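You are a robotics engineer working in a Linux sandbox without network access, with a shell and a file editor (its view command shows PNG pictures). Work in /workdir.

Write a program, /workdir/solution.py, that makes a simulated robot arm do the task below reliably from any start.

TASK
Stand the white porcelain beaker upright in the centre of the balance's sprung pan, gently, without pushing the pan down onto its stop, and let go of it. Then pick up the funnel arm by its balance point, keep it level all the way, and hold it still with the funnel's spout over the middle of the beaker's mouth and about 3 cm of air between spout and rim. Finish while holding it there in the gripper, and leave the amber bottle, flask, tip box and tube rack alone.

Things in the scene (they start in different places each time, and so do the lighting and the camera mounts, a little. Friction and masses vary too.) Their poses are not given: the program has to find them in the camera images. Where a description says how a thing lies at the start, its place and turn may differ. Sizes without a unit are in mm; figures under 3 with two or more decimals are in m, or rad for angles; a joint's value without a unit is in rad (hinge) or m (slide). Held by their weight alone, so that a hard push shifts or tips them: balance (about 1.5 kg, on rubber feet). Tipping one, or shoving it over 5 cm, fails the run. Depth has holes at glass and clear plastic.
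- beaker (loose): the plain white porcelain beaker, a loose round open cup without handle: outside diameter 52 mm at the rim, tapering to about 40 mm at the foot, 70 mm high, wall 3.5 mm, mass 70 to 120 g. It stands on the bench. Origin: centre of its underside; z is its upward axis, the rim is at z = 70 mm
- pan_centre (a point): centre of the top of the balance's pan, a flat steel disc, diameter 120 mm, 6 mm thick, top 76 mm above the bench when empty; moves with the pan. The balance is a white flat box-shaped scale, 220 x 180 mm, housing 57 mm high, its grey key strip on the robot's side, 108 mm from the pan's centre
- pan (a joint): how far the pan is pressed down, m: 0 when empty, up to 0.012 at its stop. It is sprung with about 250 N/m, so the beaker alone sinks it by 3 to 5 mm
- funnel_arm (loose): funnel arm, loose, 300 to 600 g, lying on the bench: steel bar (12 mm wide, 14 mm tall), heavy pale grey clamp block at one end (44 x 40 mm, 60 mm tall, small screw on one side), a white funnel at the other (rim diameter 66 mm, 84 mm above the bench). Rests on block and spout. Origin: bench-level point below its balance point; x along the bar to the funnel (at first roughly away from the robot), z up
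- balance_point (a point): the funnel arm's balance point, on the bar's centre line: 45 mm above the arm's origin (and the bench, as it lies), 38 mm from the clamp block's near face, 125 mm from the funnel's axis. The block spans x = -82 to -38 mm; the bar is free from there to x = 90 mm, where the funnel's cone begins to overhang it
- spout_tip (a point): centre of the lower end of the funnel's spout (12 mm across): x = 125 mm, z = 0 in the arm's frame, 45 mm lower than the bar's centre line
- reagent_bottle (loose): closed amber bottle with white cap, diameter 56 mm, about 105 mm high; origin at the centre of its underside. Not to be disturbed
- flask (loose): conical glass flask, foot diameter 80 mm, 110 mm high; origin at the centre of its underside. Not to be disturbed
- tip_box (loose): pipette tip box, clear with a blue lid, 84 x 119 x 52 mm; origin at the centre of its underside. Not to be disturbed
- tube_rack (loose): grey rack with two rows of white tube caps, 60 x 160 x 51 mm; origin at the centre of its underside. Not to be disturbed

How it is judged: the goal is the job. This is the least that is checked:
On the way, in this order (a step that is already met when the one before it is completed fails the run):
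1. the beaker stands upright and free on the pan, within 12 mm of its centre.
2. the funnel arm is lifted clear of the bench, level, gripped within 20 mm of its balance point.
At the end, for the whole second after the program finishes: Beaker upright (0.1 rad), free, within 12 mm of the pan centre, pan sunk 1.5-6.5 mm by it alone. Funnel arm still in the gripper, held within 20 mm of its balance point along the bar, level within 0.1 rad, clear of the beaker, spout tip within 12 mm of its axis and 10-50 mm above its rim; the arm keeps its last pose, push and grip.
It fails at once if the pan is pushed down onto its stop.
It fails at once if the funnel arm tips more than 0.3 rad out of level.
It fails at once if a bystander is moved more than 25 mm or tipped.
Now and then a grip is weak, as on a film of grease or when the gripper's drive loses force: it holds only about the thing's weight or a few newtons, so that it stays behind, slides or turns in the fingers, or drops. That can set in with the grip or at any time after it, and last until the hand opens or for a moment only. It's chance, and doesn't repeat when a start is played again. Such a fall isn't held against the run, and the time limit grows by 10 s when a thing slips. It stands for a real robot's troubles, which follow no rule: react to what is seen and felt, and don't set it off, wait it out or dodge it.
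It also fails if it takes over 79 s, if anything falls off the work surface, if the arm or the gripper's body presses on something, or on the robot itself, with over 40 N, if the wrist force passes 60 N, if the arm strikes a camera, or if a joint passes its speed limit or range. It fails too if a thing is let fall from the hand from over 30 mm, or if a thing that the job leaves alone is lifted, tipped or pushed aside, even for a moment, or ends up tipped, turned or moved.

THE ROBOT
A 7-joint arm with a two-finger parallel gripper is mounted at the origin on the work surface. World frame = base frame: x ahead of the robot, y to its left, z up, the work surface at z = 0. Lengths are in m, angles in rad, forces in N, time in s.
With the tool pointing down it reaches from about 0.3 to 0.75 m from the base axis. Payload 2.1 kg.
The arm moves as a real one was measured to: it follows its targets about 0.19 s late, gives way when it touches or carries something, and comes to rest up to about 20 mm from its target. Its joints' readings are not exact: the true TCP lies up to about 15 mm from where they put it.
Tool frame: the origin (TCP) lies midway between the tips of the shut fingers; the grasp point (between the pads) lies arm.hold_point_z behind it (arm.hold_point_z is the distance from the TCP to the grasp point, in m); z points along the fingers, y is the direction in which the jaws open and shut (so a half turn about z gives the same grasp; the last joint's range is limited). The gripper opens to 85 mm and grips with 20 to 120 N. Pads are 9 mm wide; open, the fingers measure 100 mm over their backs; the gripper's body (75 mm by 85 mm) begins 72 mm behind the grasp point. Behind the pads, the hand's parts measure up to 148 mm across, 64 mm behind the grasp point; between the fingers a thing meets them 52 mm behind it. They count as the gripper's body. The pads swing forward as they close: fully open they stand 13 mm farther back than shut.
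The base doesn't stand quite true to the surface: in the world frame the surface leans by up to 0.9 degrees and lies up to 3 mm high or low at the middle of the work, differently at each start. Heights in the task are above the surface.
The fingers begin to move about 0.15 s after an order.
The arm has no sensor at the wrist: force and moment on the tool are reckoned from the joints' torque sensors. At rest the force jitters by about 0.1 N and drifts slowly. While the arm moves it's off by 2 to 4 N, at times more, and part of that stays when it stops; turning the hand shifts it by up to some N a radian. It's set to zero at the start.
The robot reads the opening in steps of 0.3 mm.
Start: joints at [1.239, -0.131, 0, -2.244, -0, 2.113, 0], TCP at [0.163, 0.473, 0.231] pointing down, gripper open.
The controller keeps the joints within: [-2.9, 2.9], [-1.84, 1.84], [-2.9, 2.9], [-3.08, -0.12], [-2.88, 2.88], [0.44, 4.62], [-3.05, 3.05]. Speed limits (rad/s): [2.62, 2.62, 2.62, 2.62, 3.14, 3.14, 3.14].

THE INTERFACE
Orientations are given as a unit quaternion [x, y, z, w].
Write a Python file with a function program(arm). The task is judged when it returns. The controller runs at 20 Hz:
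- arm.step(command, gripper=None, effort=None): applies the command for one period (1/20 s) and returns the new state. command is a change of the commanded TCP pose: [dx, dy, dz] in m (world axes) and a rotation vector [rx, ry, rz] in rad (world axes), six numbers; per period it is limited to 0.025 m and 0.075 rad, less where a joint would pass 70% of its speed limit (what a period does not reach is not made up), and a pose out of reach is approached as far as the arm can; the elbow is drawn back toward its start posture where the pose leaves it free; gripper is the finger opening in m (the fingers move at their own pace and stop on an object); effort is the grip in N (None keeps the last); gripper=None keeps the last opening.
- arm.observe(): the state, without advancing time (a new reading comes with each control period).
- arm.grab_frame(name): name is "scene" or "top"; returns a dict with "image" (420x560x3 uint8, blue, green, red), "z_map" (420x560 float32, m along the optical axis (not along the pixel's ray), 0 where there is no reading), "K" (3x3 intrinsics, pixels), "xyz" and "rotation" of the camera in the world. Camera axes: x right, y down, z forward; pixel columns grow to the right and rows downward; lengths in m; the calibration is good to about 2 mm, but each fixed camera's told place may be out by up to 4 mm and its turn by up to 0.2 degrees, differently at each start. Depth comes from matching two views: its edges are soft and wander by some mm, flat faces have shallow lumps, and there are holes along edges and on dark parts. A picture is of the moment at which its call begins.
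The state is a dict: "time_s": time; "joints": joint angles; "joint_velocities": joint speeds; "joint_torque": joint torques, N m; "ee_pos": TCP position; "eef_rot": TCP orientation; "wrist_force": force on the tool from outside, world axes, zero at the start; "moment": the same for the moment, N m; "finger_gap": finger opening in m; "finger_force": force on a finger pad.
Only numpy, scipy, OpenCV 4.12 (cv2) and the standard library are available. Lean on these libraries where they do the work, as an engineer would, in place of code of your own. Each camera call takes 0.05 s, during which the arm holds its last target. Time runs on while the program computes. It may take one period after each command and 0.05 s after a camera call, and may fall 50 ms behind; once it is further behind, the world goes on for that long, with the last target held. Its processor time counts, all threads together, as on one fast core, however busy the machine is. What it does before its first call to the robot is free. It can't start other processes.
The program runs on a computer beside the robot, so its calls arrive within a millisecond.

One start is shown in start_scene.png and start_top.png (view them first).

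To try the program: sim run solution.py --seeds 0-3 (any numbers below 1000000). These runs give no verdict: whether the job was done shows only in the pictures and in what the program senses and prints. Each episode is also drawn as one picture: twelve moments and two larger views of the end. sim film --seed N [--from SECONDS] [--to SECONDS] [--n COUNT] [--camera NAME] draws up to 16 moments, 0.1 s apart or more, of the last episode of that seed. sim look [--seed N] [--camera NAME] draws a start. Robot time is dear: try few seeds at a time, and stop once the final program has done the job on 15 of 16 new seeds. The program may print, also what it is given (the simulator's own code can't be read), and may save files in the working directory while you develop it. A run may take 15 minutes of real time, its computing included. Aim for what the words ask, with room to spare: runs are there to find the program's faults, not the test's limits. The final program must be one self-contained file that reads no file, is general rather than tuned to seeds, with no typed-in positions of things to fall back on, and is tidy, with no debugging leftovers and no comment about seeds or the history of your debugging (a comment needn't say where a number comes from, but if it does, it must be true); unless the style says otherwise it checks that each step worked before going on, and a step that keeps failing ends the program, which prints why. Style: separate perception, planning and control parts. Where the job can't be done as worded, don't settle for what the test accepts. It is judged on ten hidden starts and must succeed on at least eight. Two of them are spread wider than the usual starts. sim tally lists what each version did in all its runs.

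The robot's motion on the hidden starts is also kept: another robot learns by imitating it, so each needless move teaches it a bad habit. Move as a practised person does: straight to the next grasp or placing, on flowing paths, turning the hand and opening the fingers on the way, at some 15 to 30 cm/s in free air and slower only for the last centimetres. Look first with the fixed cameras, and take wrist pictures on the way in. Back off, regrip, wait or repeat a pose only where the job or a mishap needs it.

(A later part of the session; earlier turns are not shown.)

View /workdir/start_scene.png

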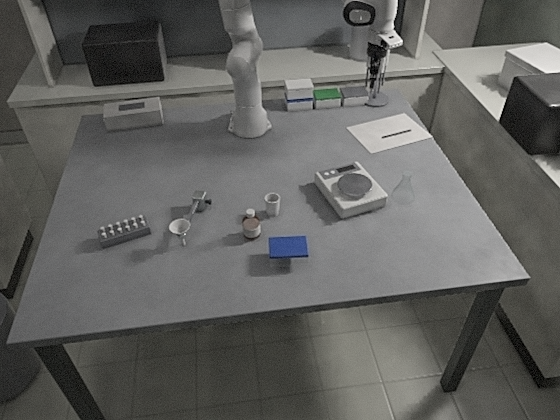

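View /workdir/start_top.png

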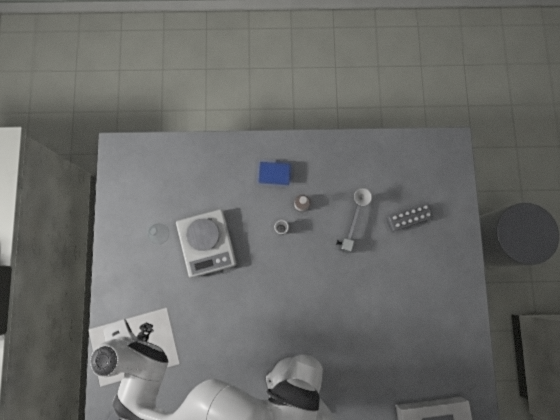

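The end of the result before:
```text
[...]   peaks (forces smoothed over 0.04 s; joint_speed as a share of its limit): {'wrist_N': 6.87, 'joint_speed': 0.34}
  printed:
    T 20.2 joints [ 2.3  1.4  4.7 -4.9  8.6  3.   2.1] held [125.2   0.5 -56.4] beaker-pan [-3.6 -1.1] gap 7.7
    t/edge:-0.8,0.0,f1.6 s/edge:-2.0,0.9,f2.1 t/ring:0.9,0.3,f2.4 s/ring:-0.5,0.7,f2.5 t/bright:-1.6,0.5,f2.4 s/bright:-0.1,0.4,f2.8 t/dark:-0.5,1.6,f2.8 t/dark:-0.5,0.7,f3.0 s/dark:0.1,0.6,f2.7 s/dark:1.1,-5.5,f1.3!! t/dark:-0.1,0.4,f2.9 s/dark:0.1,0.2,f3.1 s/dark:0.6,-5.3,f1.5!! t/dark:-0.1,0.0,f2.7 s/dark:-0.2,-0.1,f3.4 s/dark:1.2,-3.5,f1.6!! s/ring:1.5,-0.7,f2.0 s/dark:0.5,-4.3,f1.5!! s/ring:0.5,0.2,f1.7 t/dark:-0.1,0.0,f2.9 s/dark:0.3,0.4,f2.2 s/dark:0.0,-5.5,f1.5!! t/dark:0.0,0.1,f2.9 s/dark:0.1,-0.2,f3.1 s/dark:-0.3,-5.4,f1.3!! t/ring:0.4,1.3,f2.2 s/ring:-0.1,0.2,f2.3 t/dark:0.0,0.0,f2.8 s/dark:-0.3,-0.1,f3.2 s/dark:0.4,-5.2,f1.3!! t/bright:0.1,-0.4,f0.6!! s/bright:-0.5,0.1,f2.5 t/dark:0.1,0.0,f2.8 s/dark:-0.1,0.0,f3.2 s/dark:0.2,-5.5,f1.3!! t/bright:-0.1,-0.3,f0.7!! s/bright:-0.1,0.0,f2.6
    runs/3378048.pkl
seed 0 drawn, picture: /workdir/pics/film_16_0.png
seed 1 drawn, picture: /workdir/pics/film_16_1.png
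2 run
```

View /workdir/pics/film_16_0.png

```bash
cd /workdir; cat > show.py <<'E'
import pickle,sys,numpy as np,cv2
np.set_printoptions(precision=1,suppress=True,linewidth=190)
L=pickle.load(open(sys.argv[1],'rb'));T=[]
for i,px,y,sh,f,r in L['match']:
    p=L['pics'][i];px=px+sh;c=px.mean(0).round();w=34;S=240
    im=cv2.cvtColor(cv2.resize(cv2.getRectSubPix(p['grey'],(2*w+1,2*w+1),tuple(map(float,c))),(S,S),interpolation=cv2.INTER_CUBIC).clip(0,255).astype('u1'),cv2.COLOR_GRAY2BGR)
    for q in (px-c+w+.5)*S/(2*w+1): im[int(np.clip(q[1],0,S-1)),int(np.clip(q[0],0,S-1))]=(0,0,255)
    cv2.putText(im,'%.1f %.1f %s'%(p['state']['time_s'],f,bool(r and r[0])),(2,14),0,.5,(0,255,255));T.append(im)
while len(T)%8:T.append(T[0]*0)
cv2.imwrite('v.png',np.vstack([np.hstack(T[i:i+8]) for i in range(0,len(T),8)]))
if len(sys.argv)>2:
  for s,ref,e,tr,x in L['steps'][::int(sys.argv[2])]:
    print('%.2f'%s['time_s'],ref[:3]*1e3,'e',e*1e3,'trim',tr[:3]*1e3,'F',s['wrist_force'],'%.1f %.0f'%(s['finger_gap']*1e3,s['finger_force']))
E
python3 show.py runs/3326920.pkl 2
```

View /workdir/v.png

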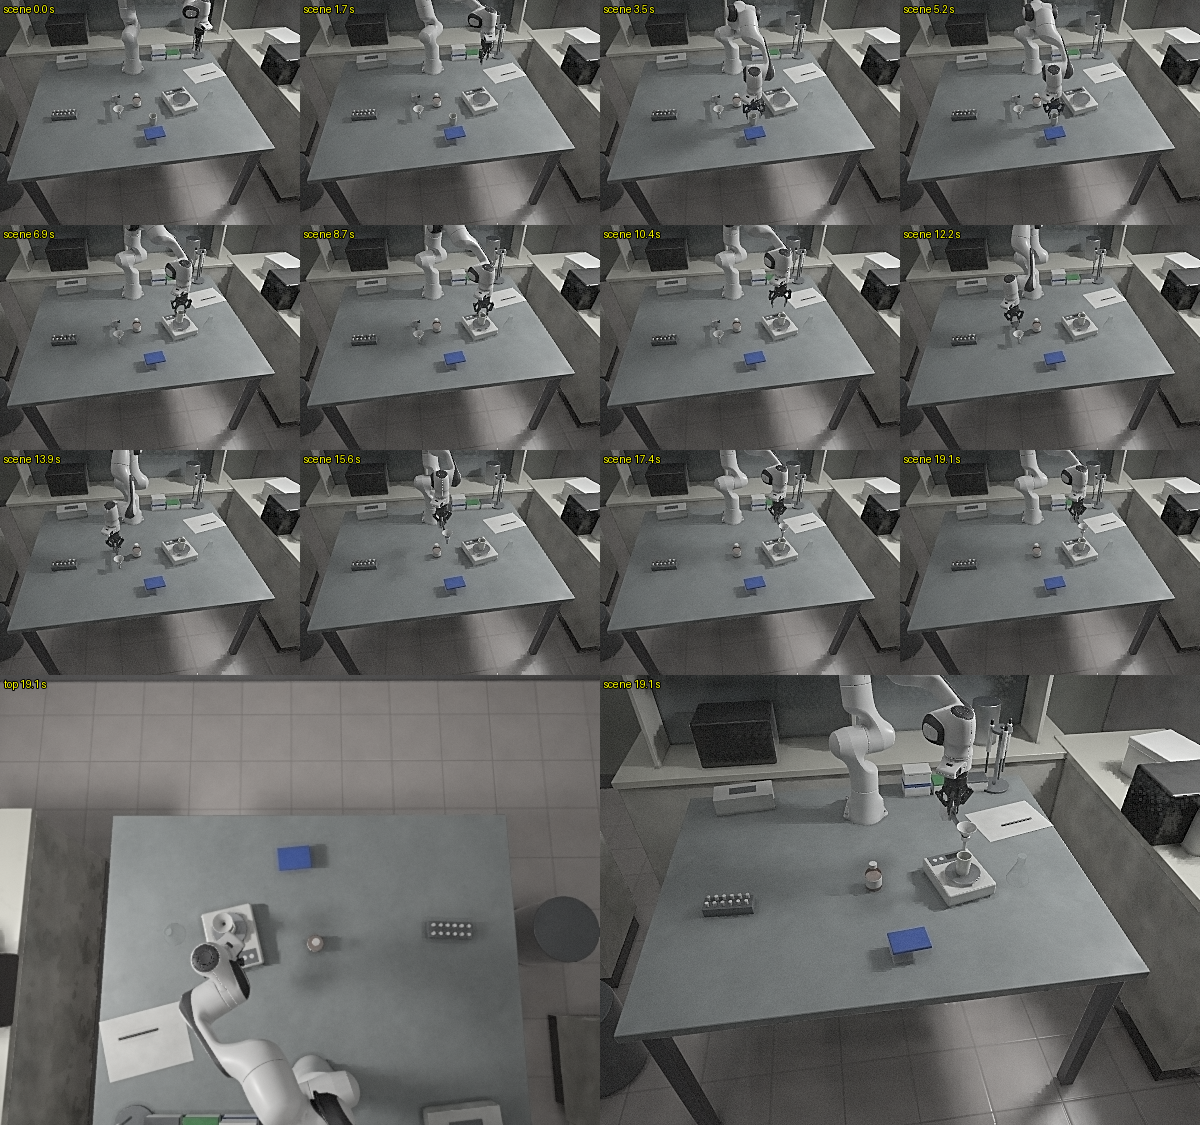

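```text
0.36 [161.9 469.9 227.9] e [-1.2  0.  -0.1  7.6 -3.   2.4] trim [-0.2  0.  -0. ] F [-0.  -0.3  0. ] 85.3 0
0.46 [161.9 469.9 227.9] e [-1.1  0.2  0.1  7.9 -3.1  2.6] trim [-0.7  0.  -0. ] F [-0.6 -0.5 -0.2] 85.3 0
0.56 [161.9 469.8 227.9] e [-0.9  0.8  0.8  9.4 -3.7  2.4] trim [-1.1  0.2  0.1] F [-0.4 -0.3 -0.6] 85.3 0
0.66 [162.6 469.3 227.9] e [-0.   0.8  1.6 10.4 -4.   0.7] trim [-1.4  0.5  0.5] F [ 0.1 -0.1 -0.4] 85.3 0
0.76 [164.7 467.5 227.9] e [ 1.2 -0.6  2.2  9.  -3.8 -2.8] trim [-1.3  0.7  1.2] F [-0.6  0.6 -1.4] 85.3 0
0.86 [169.1 463.9 227.9] e [ 1.7 -1.9  2.3  6.6 -3.7 -4.9] trim [-0.7  0.3  2.1] F [-0.4 -0.1 -0.1] 85.3 0
0.96 [176.1 458.1 227.9] e [ 0.8 -2.3  1.8  4.3 -4.5 -3.7] trim [-0.1 -0.5  3. ] F [-0.7  1.2 -1.4] 85.3 0
1.06 [186.  449.9 227.9] e [-0.8 -1.7  0.8  1.9 -6.1 -0.2] trim [ 0.1 -1.4  3.6] F [-0.9  0.9 -0.4] 85.3 0
1.16 [199.2 439.  227.9] e [-2.2 -0.8 -0.3 -0.6 -7.6  2.8] trim [-0.4 -2.   3.8] F [-0.7  0.2  0.5] 85.3 0
1.26 [215.5 425.5 227.9] e [-2.9  0.3 -1.  -1.9 -6.6  1.6] trim [-1.4 -2.2  3.6] F [0.4 0.4 0.8] 85.3 0
1.36 [234.8 409.5 227.9] e [-2.6  1.1 -1.1 -2.5 -4.5 -1.9] trim [-2.5 -2.   3.2] F [-0.4  1.2 -0.5] 85.3 0
1.46 [257.  391.1 227.9] e [-1.5  1.5 -0.8 -2.9 -2.5 -3.7] trim [-3.5 -1.5  2.8] F [ 1.5 -0.4 -0.6] 74.2 0
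1.56 [281.8 370.6 227.9] e [-0.3  1.7 -0.4 -3.7 -1.4 -3.5] trim [-4.  -0.9  2.5] F [-0.   0.6 -0.7] 73.9 0
1.66 [308.7 348.3 227.9] e [ 0.6  1.9 -0.3 -5.2 -0.9 -2.5] trim [-4.  -0.2  2.4] F [ 0.7  1.4 -1.8] 73.9 0
1.76 [337.3 324.6 227.9] e [ 2.   2.8 -0.  -8.9  0.1 -0.9] trim [-3.7  0.6  2.3] F [ 2.2  0.5 -1.7] 73.9 0
1.86 [367.1 299.9 227.9] e [  5.2   4.6  -0.2 -13.9   1.3   1.1] trim [-2.6  1.9  2.3] F [ 2.7 -0.8 -0.5] 73.9 0
1.96 [397.5 274.7 227.9] e [  8.3   5.2  -1.7 -18.3   3.7   2.4] trim [-0.1  3.9  2.1] F [ 2.6 -1.4 -0.7] 73.9 0
2.06 [428.1 249.4 227.9] e [  8.5   4.2  -3.7 -18.3  11.4   0.5] trim [3.3 5.9 1.3] F [ 2.1 -2.9 -1.1] 73.9 0
2.16 [458.2 224.5 227.9] e [  5.8   2.9  -4.8 -10.5  22.2  -4.5] trim [ 6.5  7.5 -0.4] F [ 4.3 -2.3 -0.6] 73.9 0
2.26 [487.3 200.4 227.9] e [ 2.5  1.  -3.7 -2.8 27.5 -4.7] trim [ 8.5  8.5 -2.3] F [ 3.1 -2.7 -0.1] 73.9 0
2.36 [514.9 177.5 227.8] e [ 1.3 -0.9 -0.4  2.6 20.5  1.1] trim [ 9.3  8.7 -3.5] F [ 3.5 -3.2 -1.2] 73.9 0
2.46 [540.5 156.3 225.8] e [ 0.9 -1.8  2.7  6.5  9.7  7.7] trim [ 9.8  8.2 -3.3] F [ 4.9 -3.5 -0.6] 73.9 0
2.56 [563.7 137.1 219.6] e [ 0.4 -2.1  3.5  8.5  2.8 11.4] trim [10.1  7.4 -2. ] F [ 5.7 -4.2 -0.1] 73.9 0
2.66 [584.2 120.1 208.5] e [ 0.2 -1.8  2.2  8.7 -1.5  9.6] trim [10.2  6.6 -0.7] F [ 4.3 -4.5  0. ] 73.9 0
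2.86 [616.   93.8 171.9] e [  5.5  -2.9  -5.3  10.1 -18.6  -3.9] trim [11.6  5.4 -0.7] F [ 4.6 -5.1 -0.3] 73.9 0
2.96 [627.2  84.6 148.7] e [  5.8  -4.2 -10.2   8.7 -16.5  -4.5] trim [13.9  4.2 -3.4] F [ 4.7 -5.6  1.4] 73.9 0
3.06 [635.2  77.9 124.5] e [ 2.  -5.2 -8.5  3.6 -6.6 -0.2] trim [15.9  2.3 -7.5] F [ 7.6 -4.9  0.1] 73.9 0
3.16 [640.1  73.5 101.1] e [-0.9 -2.7  0.8  4.5 -4.7  2.3] trim [ 16.4   0.4 -10.1] F [ 5.9 -5.7 -0.8] 73.9 0
3.26 [642.3  71.   80.1] e [-1.7  1.3 11.   9.7 -9.7  3.2] trim [15.9 -0.3 -8.7] F [ 5.6 -5.1 -1.9] 73.9 0
3.46 [642.9  69.9  51.8] e [ -2.2   3.5  14.1  12.1 -13.4   3.2] trim [15.3  1.2 -2.4] F [ 3.8 -4.9 -1. ] 73.9 0
3.56 [642.9  69.9  45.4] e [-4.2  0.6  7.2  7.6 -7.3  0.9] trim [14.3  2.3  2.5] F [ 4.2 -5.6 -1.3] 73.9 0
3.66 [642.9  69.9  43.2] e [-6.6 -2.6  2.1  1.5 -0.2 -1.4] trim [12.3  2.2  4.8] F [ 5.1 -6.3 -1.7] 73.9 0
3.76 [643.   69.9  42.9] e [-7.5 -4.4 -0.5 -4.9  3.  -1.2] trim [9.5 1.  5.4] F [ 4.8 -5.1 -1.7] 73.9 0
3.86 [643.2  69.8  42.8] e [-7.3 -3.9 -1.4 -9.9  3.1  1.7] trim [ 6.5 -0.8  5. ] F [ 4.7 -6.5 -0.5] 73.9 0
3.96 [643.4  69.8  42.6] e [ -5.8  -2.2  -0.5 -12.7   0.9   5. ] trim [ 3.7 -2.2  4.5] F [ 4.2 -5.4 -0.2] 73.9 0
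4.06 [643.4  69.8  42.6] e [ -3.5  -0.    1.2 -10.3  -1.1   2.6] trim [ 1.6 -2.9  4.5] F [ 4.7 -4.  -0.4] 73.9 0
4.16 [643.4  69.8  42.6] e [-1.5  0.9  2.3 -6.3 -2.  -4.3] trim [ 0.4 -2.7  5.1] F [ 5.6 -4.6 -0.4] 73.9 0
4.26 [643.4  69.8  42.6] e [ -0.3   0.    2.1  -4.1  -1.7 -10.8] trim [-0.  -2.4  6.1] F [ 6.8 -5.8 -0.9] 73.9 0
4.36 [643.4  69.8  42.6] e [  0.2  -1.4   0.7  -3.1  -0.6 -11.4] trim [-0.1 -2.6  6.8] F [ 4.8 -5.9 -2.7] 73.9 0
4.46 [643.4  69.8  42.6] e [-0.  -2.1 -0.9 -2.5  1.1 -8.1] trim [-0.  -3.2  6.9] F [ 5.5 -5.8 -1.4] 73.9 0
4.56 [643.4  69.8  42.6] e [-0.1 -1.6 -1.8 -1.9  1.7 -4.2] trim [-0.1 -4.   6.4] F [ 5.2 -5.7 -0.7] 73.9 0
4.66 [643.4  69.8  42.6] e [ 0.  -0.2 -1.5 -1.3  0.8 -1.4] trim [-0.1 -4.5  5.7] F [ 4.3 -5.8 -0.9] 73.9 0
4.76 [643.4  69.8  42.6] e [ 0.6  1.  -0.7 -1.  -0.7 -0. ] trim [-0.1 -4.6  5.4] F [ 5.1 -5.8 -1.2] 73.9 0
4.86 [643.4  69.8  42.6] e [ 0.8  1.4 -0.1 -0.9 -1.2  0.2] trim [-0.1 -4.6  5.4] F [ 4.7 -6.  -1. ] 73.9 0
4.96 [643.4  69.8  42.6] e [ 0.8  0.9  0.2 -0.8 -1.  -0.2] trim [-0.1 -4.6  5.4] F [ 4.4 -5.8 -1.1] 60.7 0
5.06 [643.4  69.8  42.6] e [ 0.2  0.5 -0.6 -0.8  0.8 -0.2] trim [-0.1 -4.6  5.4] F [ 5.7 -6.  -1.2] 48.4 41
5.16 [643.4  69.8  42.6] e [-0.1 -0.1 -1.7 -1.6  2.1 -0.4] trim [-0.1 -4.6  5.4] F [ 4.2 -6.2 -1.4] 48.4 41
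5.26 [643.4  69.8  42.6] e [ 1.1 -0.  -0.6 -1.6 -0.5 -0.5] trim [-0.1 -4.6  4.8] F [ 4.7 -6.7 -1. ] 48.4 41
5.36 [643.4  69.8  42.6] e [ 1.5  0.2 -0.2 -1.5 -1.4 -0.2] trim [ 0.5 -4.6  4.7] F [ 5.1 -5.6 -0.9] 48.4 41
5.46 [643.4  69.8  44.3] e [ 1.2  0.6  0.9 -0.1 -0.6 -0.3] trim [ 1.  -4.5  4.6] F [ 4.8 -6.2 -2.4] 48.4 41
5.56 [643.4  69.8  52.2] e [-0.7  0.8  4.3  1.4  6.1 -0.3] trim [ 1.4 -4.2  5.2] F [ 4.6 -5.5 -3.2] 48.4 41
5.66 [643.4  69.8  67.9] e [-2.4  0.3  8.   1.3 11.9 -0.6] trim [ 0.9 -3.9  7.3] F [ 5.6 -6.4 -3.3] 48.4 41
5.76 [643.4  69.8  89.5] e [-2.4 -0.8  8.5 -0.3  9.1 -0.9] trim [-0.1 -3.9 10.7] F [ 4.3 -4.1 -4.1] 48.4 41
5.86 [643.1  70.4 113.2] e [-2.  -2.1  3.8 -2.9  5.8 -0.8] trim [-1.  -4.4 13.8] F [ 6.7 -6.  -1.7] 48.4 41
5.96 [640.9  73.9 134.6] e [-1.9 -2.1 -4.1 -5.8  6.6 -0. ] trim [-1.8 -5.2 14.5] F [ 5.7 -7.4  0.5] 48.4 41
6.06 [635.5  82.3 150.1] e [ -2.3  -0.8 -10.7  -8.2   7.9   1.4] trim [-2.5 -6.  12.2] F [ 6.  -6.  -0.4] 48.4 41
6.16 [626.5  96.4 157.9] e [ -4.    0.9 -12.8  -8.7   7.5   2.6] trim [-3.7 -6.1  7.5] F [ 5.4 -6.2  0.2] 48.4 41
6.26 [614.2 115.9 159.5] e [-2.3  1.2 -8.  -4.8 -6.5  2.3] trim [-5.2 -5.7  2.7] F [ 6.1 -7.1 -1.6] 48.4 41
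6.36 [599.  139.7 159.5] e [  1.   -0.8   1.6   2.1 -24.4  -0.1] trim [-5.8 -5.3  0.4] F [ 5.8 -7.5 -1.4] 48.4 41
6.46 [582.2 166.2 159.3] e [  1.9  -4.4  10.    7.2 -27.3  -3.2] trim [-5.2 -6.   2. ] F [ 4.9 -5.3 -2.1] 48.4 41
6.56 [564.8 193.6 157. ] e [  1.5  -7.1  11.5   8.5 -18.9  -5.4] trim [-4.5 -8.1  6.4] F [ 4.3 -4.9 -3. ] 48.4 41
6.66 [548.1 219.8 151.6] e [ 1.8 -6.5  5.8  6.7 -8.5 -5.4] trim [ -3.9 -10.9  10.6] F [ 5.6 -3.2 -1.9] 48.4 41
6.76 [533.4 243.  144.6] e [ 2.7 -2.4 -2.8  3.8 -1.1 -3.1] trim [ -3.1 -13.2  12. ] F [ 3.  -4.4 -1.7] 48.4 41
6.86 [521.5 261.7 138.5] e [ 3.6  3.1 -8.4  1.9  2.5 -0.1] trim [ -1.9 -13.6  10.2] F [ 4.5 -4.1 -0.9] 48.4 41
6.96 [513.1 274.9 135.1] e [ 4.   7.2 -8.1  1.6  3.1  2.2] trim [ -0.4 -11.9   6.7] F [ 4.  -6.  -1.5] 48.4 41
7.16 [506.5 285.3 134.5] e [ 4.7  5.  -2.9 -6.8  4.   7.3] trim [ 1.4 -9.1  4.6] F [ 4.9 -5.1 -0.5] 48.4 41
7.26 [506.3 285.6 134.5] e [ 5.   4.3 -1.6 -5.4  3.9  6.2] trim [ 3.3 -7.3  3.6] F [ 5.9 -4.8 -2.3] 48.4 41
7.41 [506.2 285.5 134.4] e [ 4.6  4.5 -1.2 -3.   4.7  3.9] trim [ 5.3 -5.5  3.1] F [ 5.8 -6.1 -2. ] 48.4 41
7.51 [506.1 285.  134.1] e [ 3.5  3.5 -1.5 -3.4  5.6  3.7] trim [ 7.  -3.8  2.6] F [ 6.3 -5.6 -1.8] 48.4 41
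7.61 [505.9 284.4 133.5] e [ 1.8  2.  -1.8 -4.2  6.3  3.6] trim [ 8.3 -2.5  1.9] F [ 6.2 -5.1 -1.8] 48.4 41
7.71 [505.8 284.1 132.7] e [ 0.4  0.9 -1.4 -4.2  5.6  3.3] trim [ 8.9 -1.8  1.3] F [ 6.1 -4.7 -2.2] 48.4 41
7.81 [505.8 284.1 131.3] e [-0.1  0.1 -0.5 -2.9  3.2  2.4] trim [ 9.  -1.5  0.8] F [ 6.2 -5.  -1.8] 48.4 41
7.91 [505.8 284.1 129.3] e [ 0.3 -0.2  0.4 -0.7 -0.5  1.4] trim [ 9.  -1.5  0.7] F [ 6.6 -5.  -1.3] 48.4 41
8.01 [505.8 284.1 126.9] e [ 1.  -0.1  0.8  1.6 -4.5  0.5] trim [ 9.1 -1.6  0.9] F [ 5.1 -5.5 -1.1] 48.4 41
8.11 [505.9 284.1 124.3] e [ 1.3 -0.1  0.4  2.6 -6.2  0. ] trim [ 9.6 -1.6  1.2] F [ 6.  -4.7 -1.2] 48.4 41
8.21 [505.9 284.1 121.9] e [ 0.5 -0.5 -0.5  1.6 -4.4 -0. ] trim [10.  -1.7  1.3] F [ 4.9 -5.7 -0.5] 48.4 41
8.31 [505.9 284.1 120. ] e [-0.5 -0.9 -1.2  0.3 -2.   0. ] trim [10.1 -1.9  1. ] F [ 3.9 -5.7  0.4] 48.4 41
8.41 [505.9 284.1 118.8] e [-1.3 -1.  -1.6 -0.4 -0.4  0.4] trim [ 9.8 -2.3  0.5] F [ 3.9 -5.9  0.2] 48.4 41
8.51 [505.9 284.1 118.3] e [-1.5 -1.  -1.4 -0.4 -0.1  0.7] trim [ 9.3 -2.7 -0.2] F [ 4.8 -5.6  0.3] 48.4 41
8.61 [505.9 284.1 118.2] e [-1.6 -0.9 -1.1 -0.1  0.   0.7] trim [ 8.7 -3.1 -0.7] F [ 4.6 -5.9  0. ] 48.4 41
8.71 [505.9 284.1 118.2] e [-1.6 -0.9 -1.   0.2  0.1  0.6] trim [ 8.  -3.4 -1.1] F [ 4.5 -5.9  0.2] 48.4 41
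8.81 [505.9 284.1 118.2] e [-1.6 -1.  -0.9  0.4  0.2  0.5] trim [ 7.4 -3.8 -1.5] F [ 4.6 -5.8  0.1] 48.4 41
8.91 [505.9 284.1 118.2] e [-1.6 -1.  -0.8  0.5  0.4  0.3] trim [ 6.8 -4.2 -1.9] F [ 4.6 -5.7  0.2] 48.4 41
9.01 [505.9 284.1 118.2] e [-1.5 -0.9 -0.5  0.5  0.8  0.3] trim [ 6.2 -4.6 -2.1] F [ 4.1 -6.2  0.5] 48.4 41
9.11 [505.9 284.1 118.2] e [-1.3 -0.8 -0.1  0.5  1.2  0.3] trim [ 5.6 -4.9 -2.3] F [ 4.  -6.4 -0.1] 48.4 41
9.26 [505.9 284.1 118.2] e [-1.2 -0.5  0.4  0.7  1.4  0.5] trim [ 5.3 -5.1 -2.3] F [ 4.1 -6.1  1. ] 48.4 41
9.36 [505.9 284.1 118.2] e [-1.2 -0.4  0.5  1.   1.3  0.7] trim [ 5.3 -5.1 -2.3] F [ 4.6 -5.8  0.9] 48.4 41
9.46 [505.9 284.1 118.2] e [-1.1 -0.2  0.6  1.3  1.1  0.8] trim [ 5.3 -5.1 -2.3] F [ 4.1 -6.3  0.6] 61.9 0
9.56 [505.9 284.1 118.2] e [-1.1  0.   0.7  1.5  1.   1. ] trim [ 5.1 -5.1 -2.2] F [ 4.5 -6.4  0.1] 73.9 0
9.66 [505.9 284.1 118.2] e [-1.1  0.1  0.7  1.7  1.1  1. ] trim [ 4.7 -5.1 -1.9] F [ 4.4 -6.6  0.2] 73.9 0
9.76 [505.9 284.1 118.5] e [-1.1  0.   1.   1.7  1.2  0.9] trim [ 4.2 -5.1 -1.6] F [ 4.5 -6.8 -0.1] 73.9 0
9.86 [505.9 284.1 123.4] e [-1.6 -0.5  4.1  0.4  3.9  0.5] trim [ 3.8 -5.1 -0.9] F [ 4.7 -5.9 -0.4] 73.9 0
9.96 [505.9 284.1 135.5] e [-2.9 -1.2  8.7 -2.4  9.8  0.4] trim [ 3.  -5.4  1.2] F [ 4.4 -7.5 -1.8] 73.9 0
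10.06 [505.7 283.1 152.9] e [-3.1 -1.1 10.4 -1.1  9.7  1.8] trim [ 1.8 -5.8  4.9] F [ 6.3 -4.4 -1.3] 73.9 0
10.16 [505.1 279.5 171.2] e [-3.2 -1.2  6.5  1.7  8.9  6.4] trim [ 0.5 -6.3  8.9] F [ 5.2 -5.2 -0.9] 73.9 0
10.26 [504.  271.9 185.3] e [-3.2 -1.6 -1.6  3.3 11.2  7.5] trim [-0.8 -6.8 10.7] F [ 4.3 -6.3 -0. ] 73.9 0
10.36 [502.  259.7 192.3] e [ -4.1  -2.4 -10.2   4.5  13.5   4.6] trim [-2.1 -7.5  9.2] F [ 4.8 -5.3  2.4] 73.9 0
10.46 [499.3 242.4 193.5] e [ -5.3  -1.6 -13.1   7.   11.9   1.4] trim [-3.9 -8.5  4.6] F [ 5.9 -3.1 -0.2] 73.9 0
10.56 [495.8 220.1 193.5] e [-3.5  2.4 -6.9 15.4 -4.8  0.3] trim [-5.9 -8.8 -0.2] F [ 5.8 -4.1  0. ] 73.9 0
10.66 [491.6 193.3 193.5] e [ -1.9   6.2   2.5  20.6 -20.9   1. ] trim [-7.1 -7.4 -2. ] F [ 6.3 -5.5 -1.5] 60.7 0
10.76 [486.8 162.5 193.5] e [ -2.3   7.5   8.8  18.2 -24.9   2.5] trim [-7.8 -4.7 -0.3] F [ 3.9 -4.9 -1. ] 45.6 0
10.86 [481.5 128.6 193.5] e [ -2.8   6.1   8.7  10.  -20.8   4.4] trim [-8.8 -1.8  3.4] F [ 4.9 -4.1 -1.8] 34.2 0
10.96 [475.8  92.6 193.5] e [ -2.1   3.    3.   -2.5 -13.5   6.6] trim [-9.9  0.4  6.4] F [ 6.  -4.3 -1.3] 33.9 0
11.06 [470.   55.7 193.5] e [ -0.6  -0.4  -4.2 -17.2  -2.6   8.6] trim [-10.6   1.2   6.9] F [ 5.  -4.8  0.7] 33.9 0
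11.16 [464.3  19.  193.5] e [  2.1  -1.2  -8.3 -21.9   6.5   7.7] trim [-10.6   0.9   4.6] F [ 4.8 -4.2 -2. ] 33.9 0
11.26 [458.8 -16.3 193.4] e [  5.5  -0.3  -7.5 -18.3   9.1   5.7] trim [-9.4  0.5  1.3] F [ 3.6 -5.6  0.3] 33.9 0
11.36 [453.6 -49.2 192.4] e [  7.4  -0.6  -3.4 -13.7   9.6   3.7] trim [-7.   0.4 -1.4] F [ 4.5 -5.8 -0.4] 33.9 0
11.46 [449.  -78.6 187.8] e [  7.7  -3.   -0.4 -12.   10.8   1.5] trim [-3.9 -0.1 -2.3] F [ 5.5 -5.7 -0.7] 33.9 0
11.61 [ 443.3 -114.7  171.3] e [ 5.2 -6.5 -1.8 -8.3 12.9 -2.3] trim [-1.2 -1.8 -2.6] F [ 3.8 -5.2  0.4] 33.9 0
11.76 [ 439.4 -139.7  143.9] e [ 2.6 -7.5 -8.4  3.5  8.4 -6.6] trim [ 0.4 -4.8 -4.5] F [ 3.6 -5.6  1.7] 33.9 0
11.86 [ 437.8 -150.1  121.8] e [  0.5  -6.4 -10.    5.4  11.2  -9.7] trim [ 1.3 -7.7 -8.2] F [ 5.  -4.3  0.4] 33.9 0
11.96 [ 436.8 -156.1   98.7] e [ 0.6 -3.7 -4.9 -1.  10.1 -7.8] trim [  1.4 -10.1 -11.8] F [ 5.3 -4.6 -1.2] 33.9 0
12.16 [ 436.1 -159.2   57.5] e [  5.8   4.6   7.2   3.1 -12.2  -2. ] trim [  2.7  -9.7 -11. ] F [ 4.5 -4.9 -1.6] 33.9 0
12.26 [ 436.1 -159.2   43.1] e [  5.9   3.8   8.7   7.2 -16.1  -3.1] trim [ 5.2 -7.8 -7.9] F [ 3.  -4.  -1.6] 33.9 0
12.36 [ 436.1 -159.2   34. ] e [  3.2  -0.1   7.9   6.7 -11.6  -5. ] trim [ 7.3 -6.6 -4.4] F [ 4.1 -4.2 -0.2] 33.9 0
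12.46 [ 436.1 -159.3   29.9] e [ 0.  -3.3  5.3  3.8 -5.7 -5.8] trim [ 8.3 -7.1 -1.5] F [ 4.7 -4.2 -1.6] 33.9 0
12.56 [ 436.1 -159.3   28.9] e [-2.7 -2.5  2.9  2.8 -0.4 -4.5] trim [ 8.  -8.4  0.3] F [ 5.2 -3.6 -0.9] 33.9 0
12.66 [ 436.1 -159.4   28.7] e [-3.8  1.1  1.6  2.8  3.4 -0.6] trim [ 6.7 -9.1  1.3] F [ 5.7 -4.5 -0.7] 33.9 0
12.76 [ 436.1 -159.4   28.7] e [-3.1  4.2  1.4  1.8  4.4  3.5] trim [ 5.2 -8.3  1.9] F [ 5.3 -3.6 -0.1] 33.9 0
12.86 [ 436.1 -159.4   28.7] e [-2.7  4.8  1.6  0.1  4.5  5.4] trim [ 4.1 -6.5  2.5] F [ 6.  -4.2 -0.3] 33.9 0
12.96 [ 436.1 -159.4   28.7] e [-3.4  3.   1.6 -1.7  5.2  2.3] trim [ 3.  -4.7  3.2] F [ 5.6 -5.6 -0.3] 33.9 0
13.06 [ 436.1 -159.4   28.7] e [-4.7  0.   1.3 -3.4  6.5 -3.1] trim [ 1.5 -3.8  3.8] F [ 6.3 -4.8 -0. ] 33.9 0
13.16 [ 436.1 -159.4   28.7] e [-5.2 -1.9  0.9 -4.8  7.6 -6.6] trim [-0.5 -4.   4.3] F [ 5.5 -4.3 -0.3] 33.9 0
13.26 [ 436.1 -159.4   28.7] e [-4.2 -1.6  0.6 -4.3  7.2 -9.4] trim [-2.5 -4.8  4.6] F [ 4.5 -5.3 -1.2] 33.9 0
13.36 [ 436.1 -159.4   28.7] e [-2.2  0.3  0.3 -2.5  5.8 -9.4] trim [-4.  -5.3  4.8] F [ 3.8 -5.1  0.1] 33.9 0
13.46 [ 436.1 -159.4   28.7] e [-0.3  2.1  0.1 -0.9  4.4 -6.2] trim [-4.5 -5.2  4.9] F [ 2.8 -3.8 -0.5] 33.9 0
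13.56 [ 436.1 -159.4   28.7] e [ 0.4  2.2 -0.1 -0.4  4.  -3.4] trim [-4.5 -5.2  4.9] F [ 3.4 -3.8 -0.5] 33.9 0
13.66 [ 436.1 -159.4   28.7] e [-0.   1.1 -0.3 -1.1  4.3 -3.5] trim [-4.5 -5.2  4.9] F [ 4.1 -5.3 -1. ] 20.6 0
13.76 [ 436.1 -159.4   28.7] e [-0.4  0.8 -0.8 -1.1  5.3 -4.5] trim [-4.5 -5.2  4.9] F [ 5.8 -5.4 -4.8] 7.7 111
13.86 [ 436.1 -159.4   28.7] e [-0.3  0.5 -0.8 -1.4  5.2 -4.4] trim [-4.5 -5.2  4.9] F [ 5.3 -4.9 -0.1] 7.7 111
14.06 [ 436.1 -159.4   28.7] e [-0.4  0.3 -0.7 -1.8  5.1 -4.9] trim [-4.6 -5.1  4.6] F [ 5.4 -4.6 -0.2] 7.7 111
14.16 [ 436.1 -159.4   28.7] e [-0.4  0.3 -0.7 -1.2  4.8 -4.4] trim [-4.7 -5.   4.3] F [ 5.7 -4.7 -1.4] 7.7 111
14.26 [ 436.1 -159.4   30. ] e [ 0.1  0.1  0.5  0.   2.4 -3.5] trim [-4.9 -4.8  4. ] F [ 5.1 -4.4 -4.3] 7.7 110
14.36 [ 436.1 -159.4   36.6] e [ 2.8 -0.9  5.6 -1.3 -7.6 -2.2] trim [-4.6 -4.9  4.7] F [ 5.4 -4.7 -6.7] 7.7 110
14.46 [ 436.1 -159.4   50.4] e [  5.2  -2.1  11.9  -3.9 -17.5  -2.2] trim [-3.2 -5.3  7.6] F [ 4.2 -5.3 -8.7] 7.7 110
14.56 [ 436.1 -159.4   71.4] e [  3.8  -2.4  14.8  -6.5 -20.   -2.5] trim [-1.1 -6.2 12.8] F [ 3.5 -5.  -9.8] 7.7 110
14.66 [ 436.1 -159.3   97.5] e [ -1.4  -1.8  11.2  -7.8 -12.7  -2.6] trim [-0.1 -7.1 18.5] F [ 5.5 -4.  -7.9] 7.7 110
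14.76 [ 435.9 -157.9  126. ] e [-6.5 -0.6  2.5 -7.6  0.1 -2.2] trim [-1.2 -7.7 22.2] F [ 6.1 -5.4 -6.8] 7.7 110
14.86 [ 435.4 -153.3  153.5] e [-7.6  0.2 -7.  -6.4 11.4 -1.4] trim [-4.  -7.9 22.2] F [ 5.5 -6.1 -3.3] 7.7 110
14.96 [ 434.2 -144.4  176.9] e [ -4.   -0.1 -12.4  -5.4  16.1  -0.4] trim [-6.8 -7.8 18.7] F [ 4.  -5.  -3.5] 7.7 110
15.06 [ 432.5 -130.6  193.7] e [  0.3  -0.7 -12.7  -4.1  12.5   0.5] trim [-7.9 -7.9 13.6] F [ 4.  -6.5 -3. ] 7.7 110
15.16 [ 430.1 -111.5  203.2] e [ 2.8  0.2 -8.4  1.5  5.2  0.3] trim [-7.5 -8.1  8.9] F [ 4.1 -7.4 -4.3] 7.7 110
15.26 [427.  -87.4 206.2] e [ 3.7  1.7 -1.6  9.7 -6.4 -2.4] trim [-6.2 -7.9  6.2] F [ 4.3 -6.4 -5.3] 7.7 110
15.36 [423.4 -58.9 206.3] e [  3.9   2.3   4.8  15.7 -21.1  -5.6] trim [-4.7 -7.1  6.2] F [ 4.6 -6.3 -6.5] 7.7 110
15.46 [419.4 -26.6 206.3] e [  2.5   0.5   8.2  12.9 -27.3  -6.1] trim [-3.2 -6.3  8.6] F [ 4.  -5.4 -6.5] 7.7 110
15.56 [414.9   8.3 206.3] e [  0.3  -1.7   6.6   7.8 -22.1  -5.3] trim [-2.5 -6.3 11.9] F [ 6.6 -5.8 -6.3] 7.7 110
15.66 [410.3  44.7 206.3] e [-1.  -2.6  1.8  5.5 -9.3 -4.6] trim [-2.5 -7.1 14.1] F [ 6.5 -4.2 -6.3] 7.7 110
15.76 [405.7  81.5 206.3] e [-0.2 -2.1 -3.3  5.9  4.4 -3.8] trim [-2.9 -8.2 14.2] F [ 5.8 -3.2 -6.4] 7.7 110
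15.86 [401.1 117.3 206.3] e [ 3.1 -0.1 -5.7  7.5 12.  -2.8] trim [-2.7 -8.9 12.6] F [ 5.1 -2.8 -4. ] 7.7 110
15.96 [396.9 151.  206.3] e [ 9.   3.7 -4.  10.7 10.3 -1.2] trim [-0.9 -8.6 10.4] F [ 5.  -4.  -4.7] 7.7 110
16.06 [393.  181.5 206.3] e [13.1  8.4 -1.6 14.1  9.6  0.3] trim [ 3.2 -6.6  9. ] F [ 3.7 -3.9 -6.5] 7.7 110
16.16 [389.7 207.9 206.3] e [12.  10.6 -0.6 13.7 11.7  1.2] trim [ 8.4 -2.9  8.5] F [ 4.  -4.6 -6.3] 7.7 110
16.26 [387.  229.5 206.3] e [ 7.4  8.7 -0.9  6.1 11.1  2.7] trim [12.8  1.2  8.3] F [ 3.1 -4.6 -5.2] 7.7 110
16.36 [384.9 245.9 206.3] e [ 2.1  4.2 -1.2 -4.8  5.3  4.4] trim [15.2  4.3  7.9] F [ 4.3 -4.4 -5.7] 7.7 110
16.46 [383.5 257.2 206.3] e [ -1.9  -0.8  -0.3 -14.7  -3.6   6.2] trim [15.6  5.5  7.5] F [ 6.2 -4.2 -4.9] 7.7 110
16.66 [382.3 266.5 206.3] e [ -3.9  -5.3   4.1 -15.2 -14.9   5.4] trim [14.2  3.9  8.2] F [ 4.3 -3.5 -6.2] 7.7 110
16.76 [382.2 267.  206.3] e [ -3.6  -5.1   4.7 -10.  -13.1   4. ] trim [12.7  1.7 10. ] F [ 4.2 -3.6 -6.4] 7.7 110
16.86 [382.2 267.  206.3] e [-4.  -4.5  4.2 -6.1 -9.7  2.6] trim [11.2 -0.2 11.8] F [ 4.8 -4.  -6.3] 7.7 110
16.96 [382.2 267.1 206.3] e [-4.7 -4.   2.8 -4.9 -5.7  1.6] trim [ 9.6 -2.  13.4] F [ 4.5 -6.1 -6.7] 7.7 110
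17.06 [382.2 267.1 206.2] e [-5.5 -3.7  0.6 -5.7 -1.1  1.2] trim [ 7.6 -3.6 14.3] F [ 5.5 -4.3 -5. ] 7.7 110
17.16 [382.2 267.2 206.1] e [-5.5 -3.4 -1.2 -6.2  2.7  0.8] trim [ 5.4 -5.  14.3] F [ 4.9 -4.6 -5.2] 7.7 110
17.26 [382.2 267.2 206.1] e [-4.1 -2.7 -1.7 -5.1  4.2  0.4] trim [ 3.3 -6.3 13.8] F [ 4.9 -5.2 -6. ] 7.7 110
17.36 [382.2 267.2 206.1] e [-1.8 -1.6 -1.  -2.7  3.4  0.1] trim [ 1.9 -7.3 13.1] F [ 4.9 -5.4 -5.9] 7.7 110
17.51 [382.2 267.2 206.1] e [ 0.6 -0.1  0.6  0.6  1.  -0.2] trim [ 1.5 -7.7 13. ] F [ 4.3 -7.6 -6.8] 7.7 110
```

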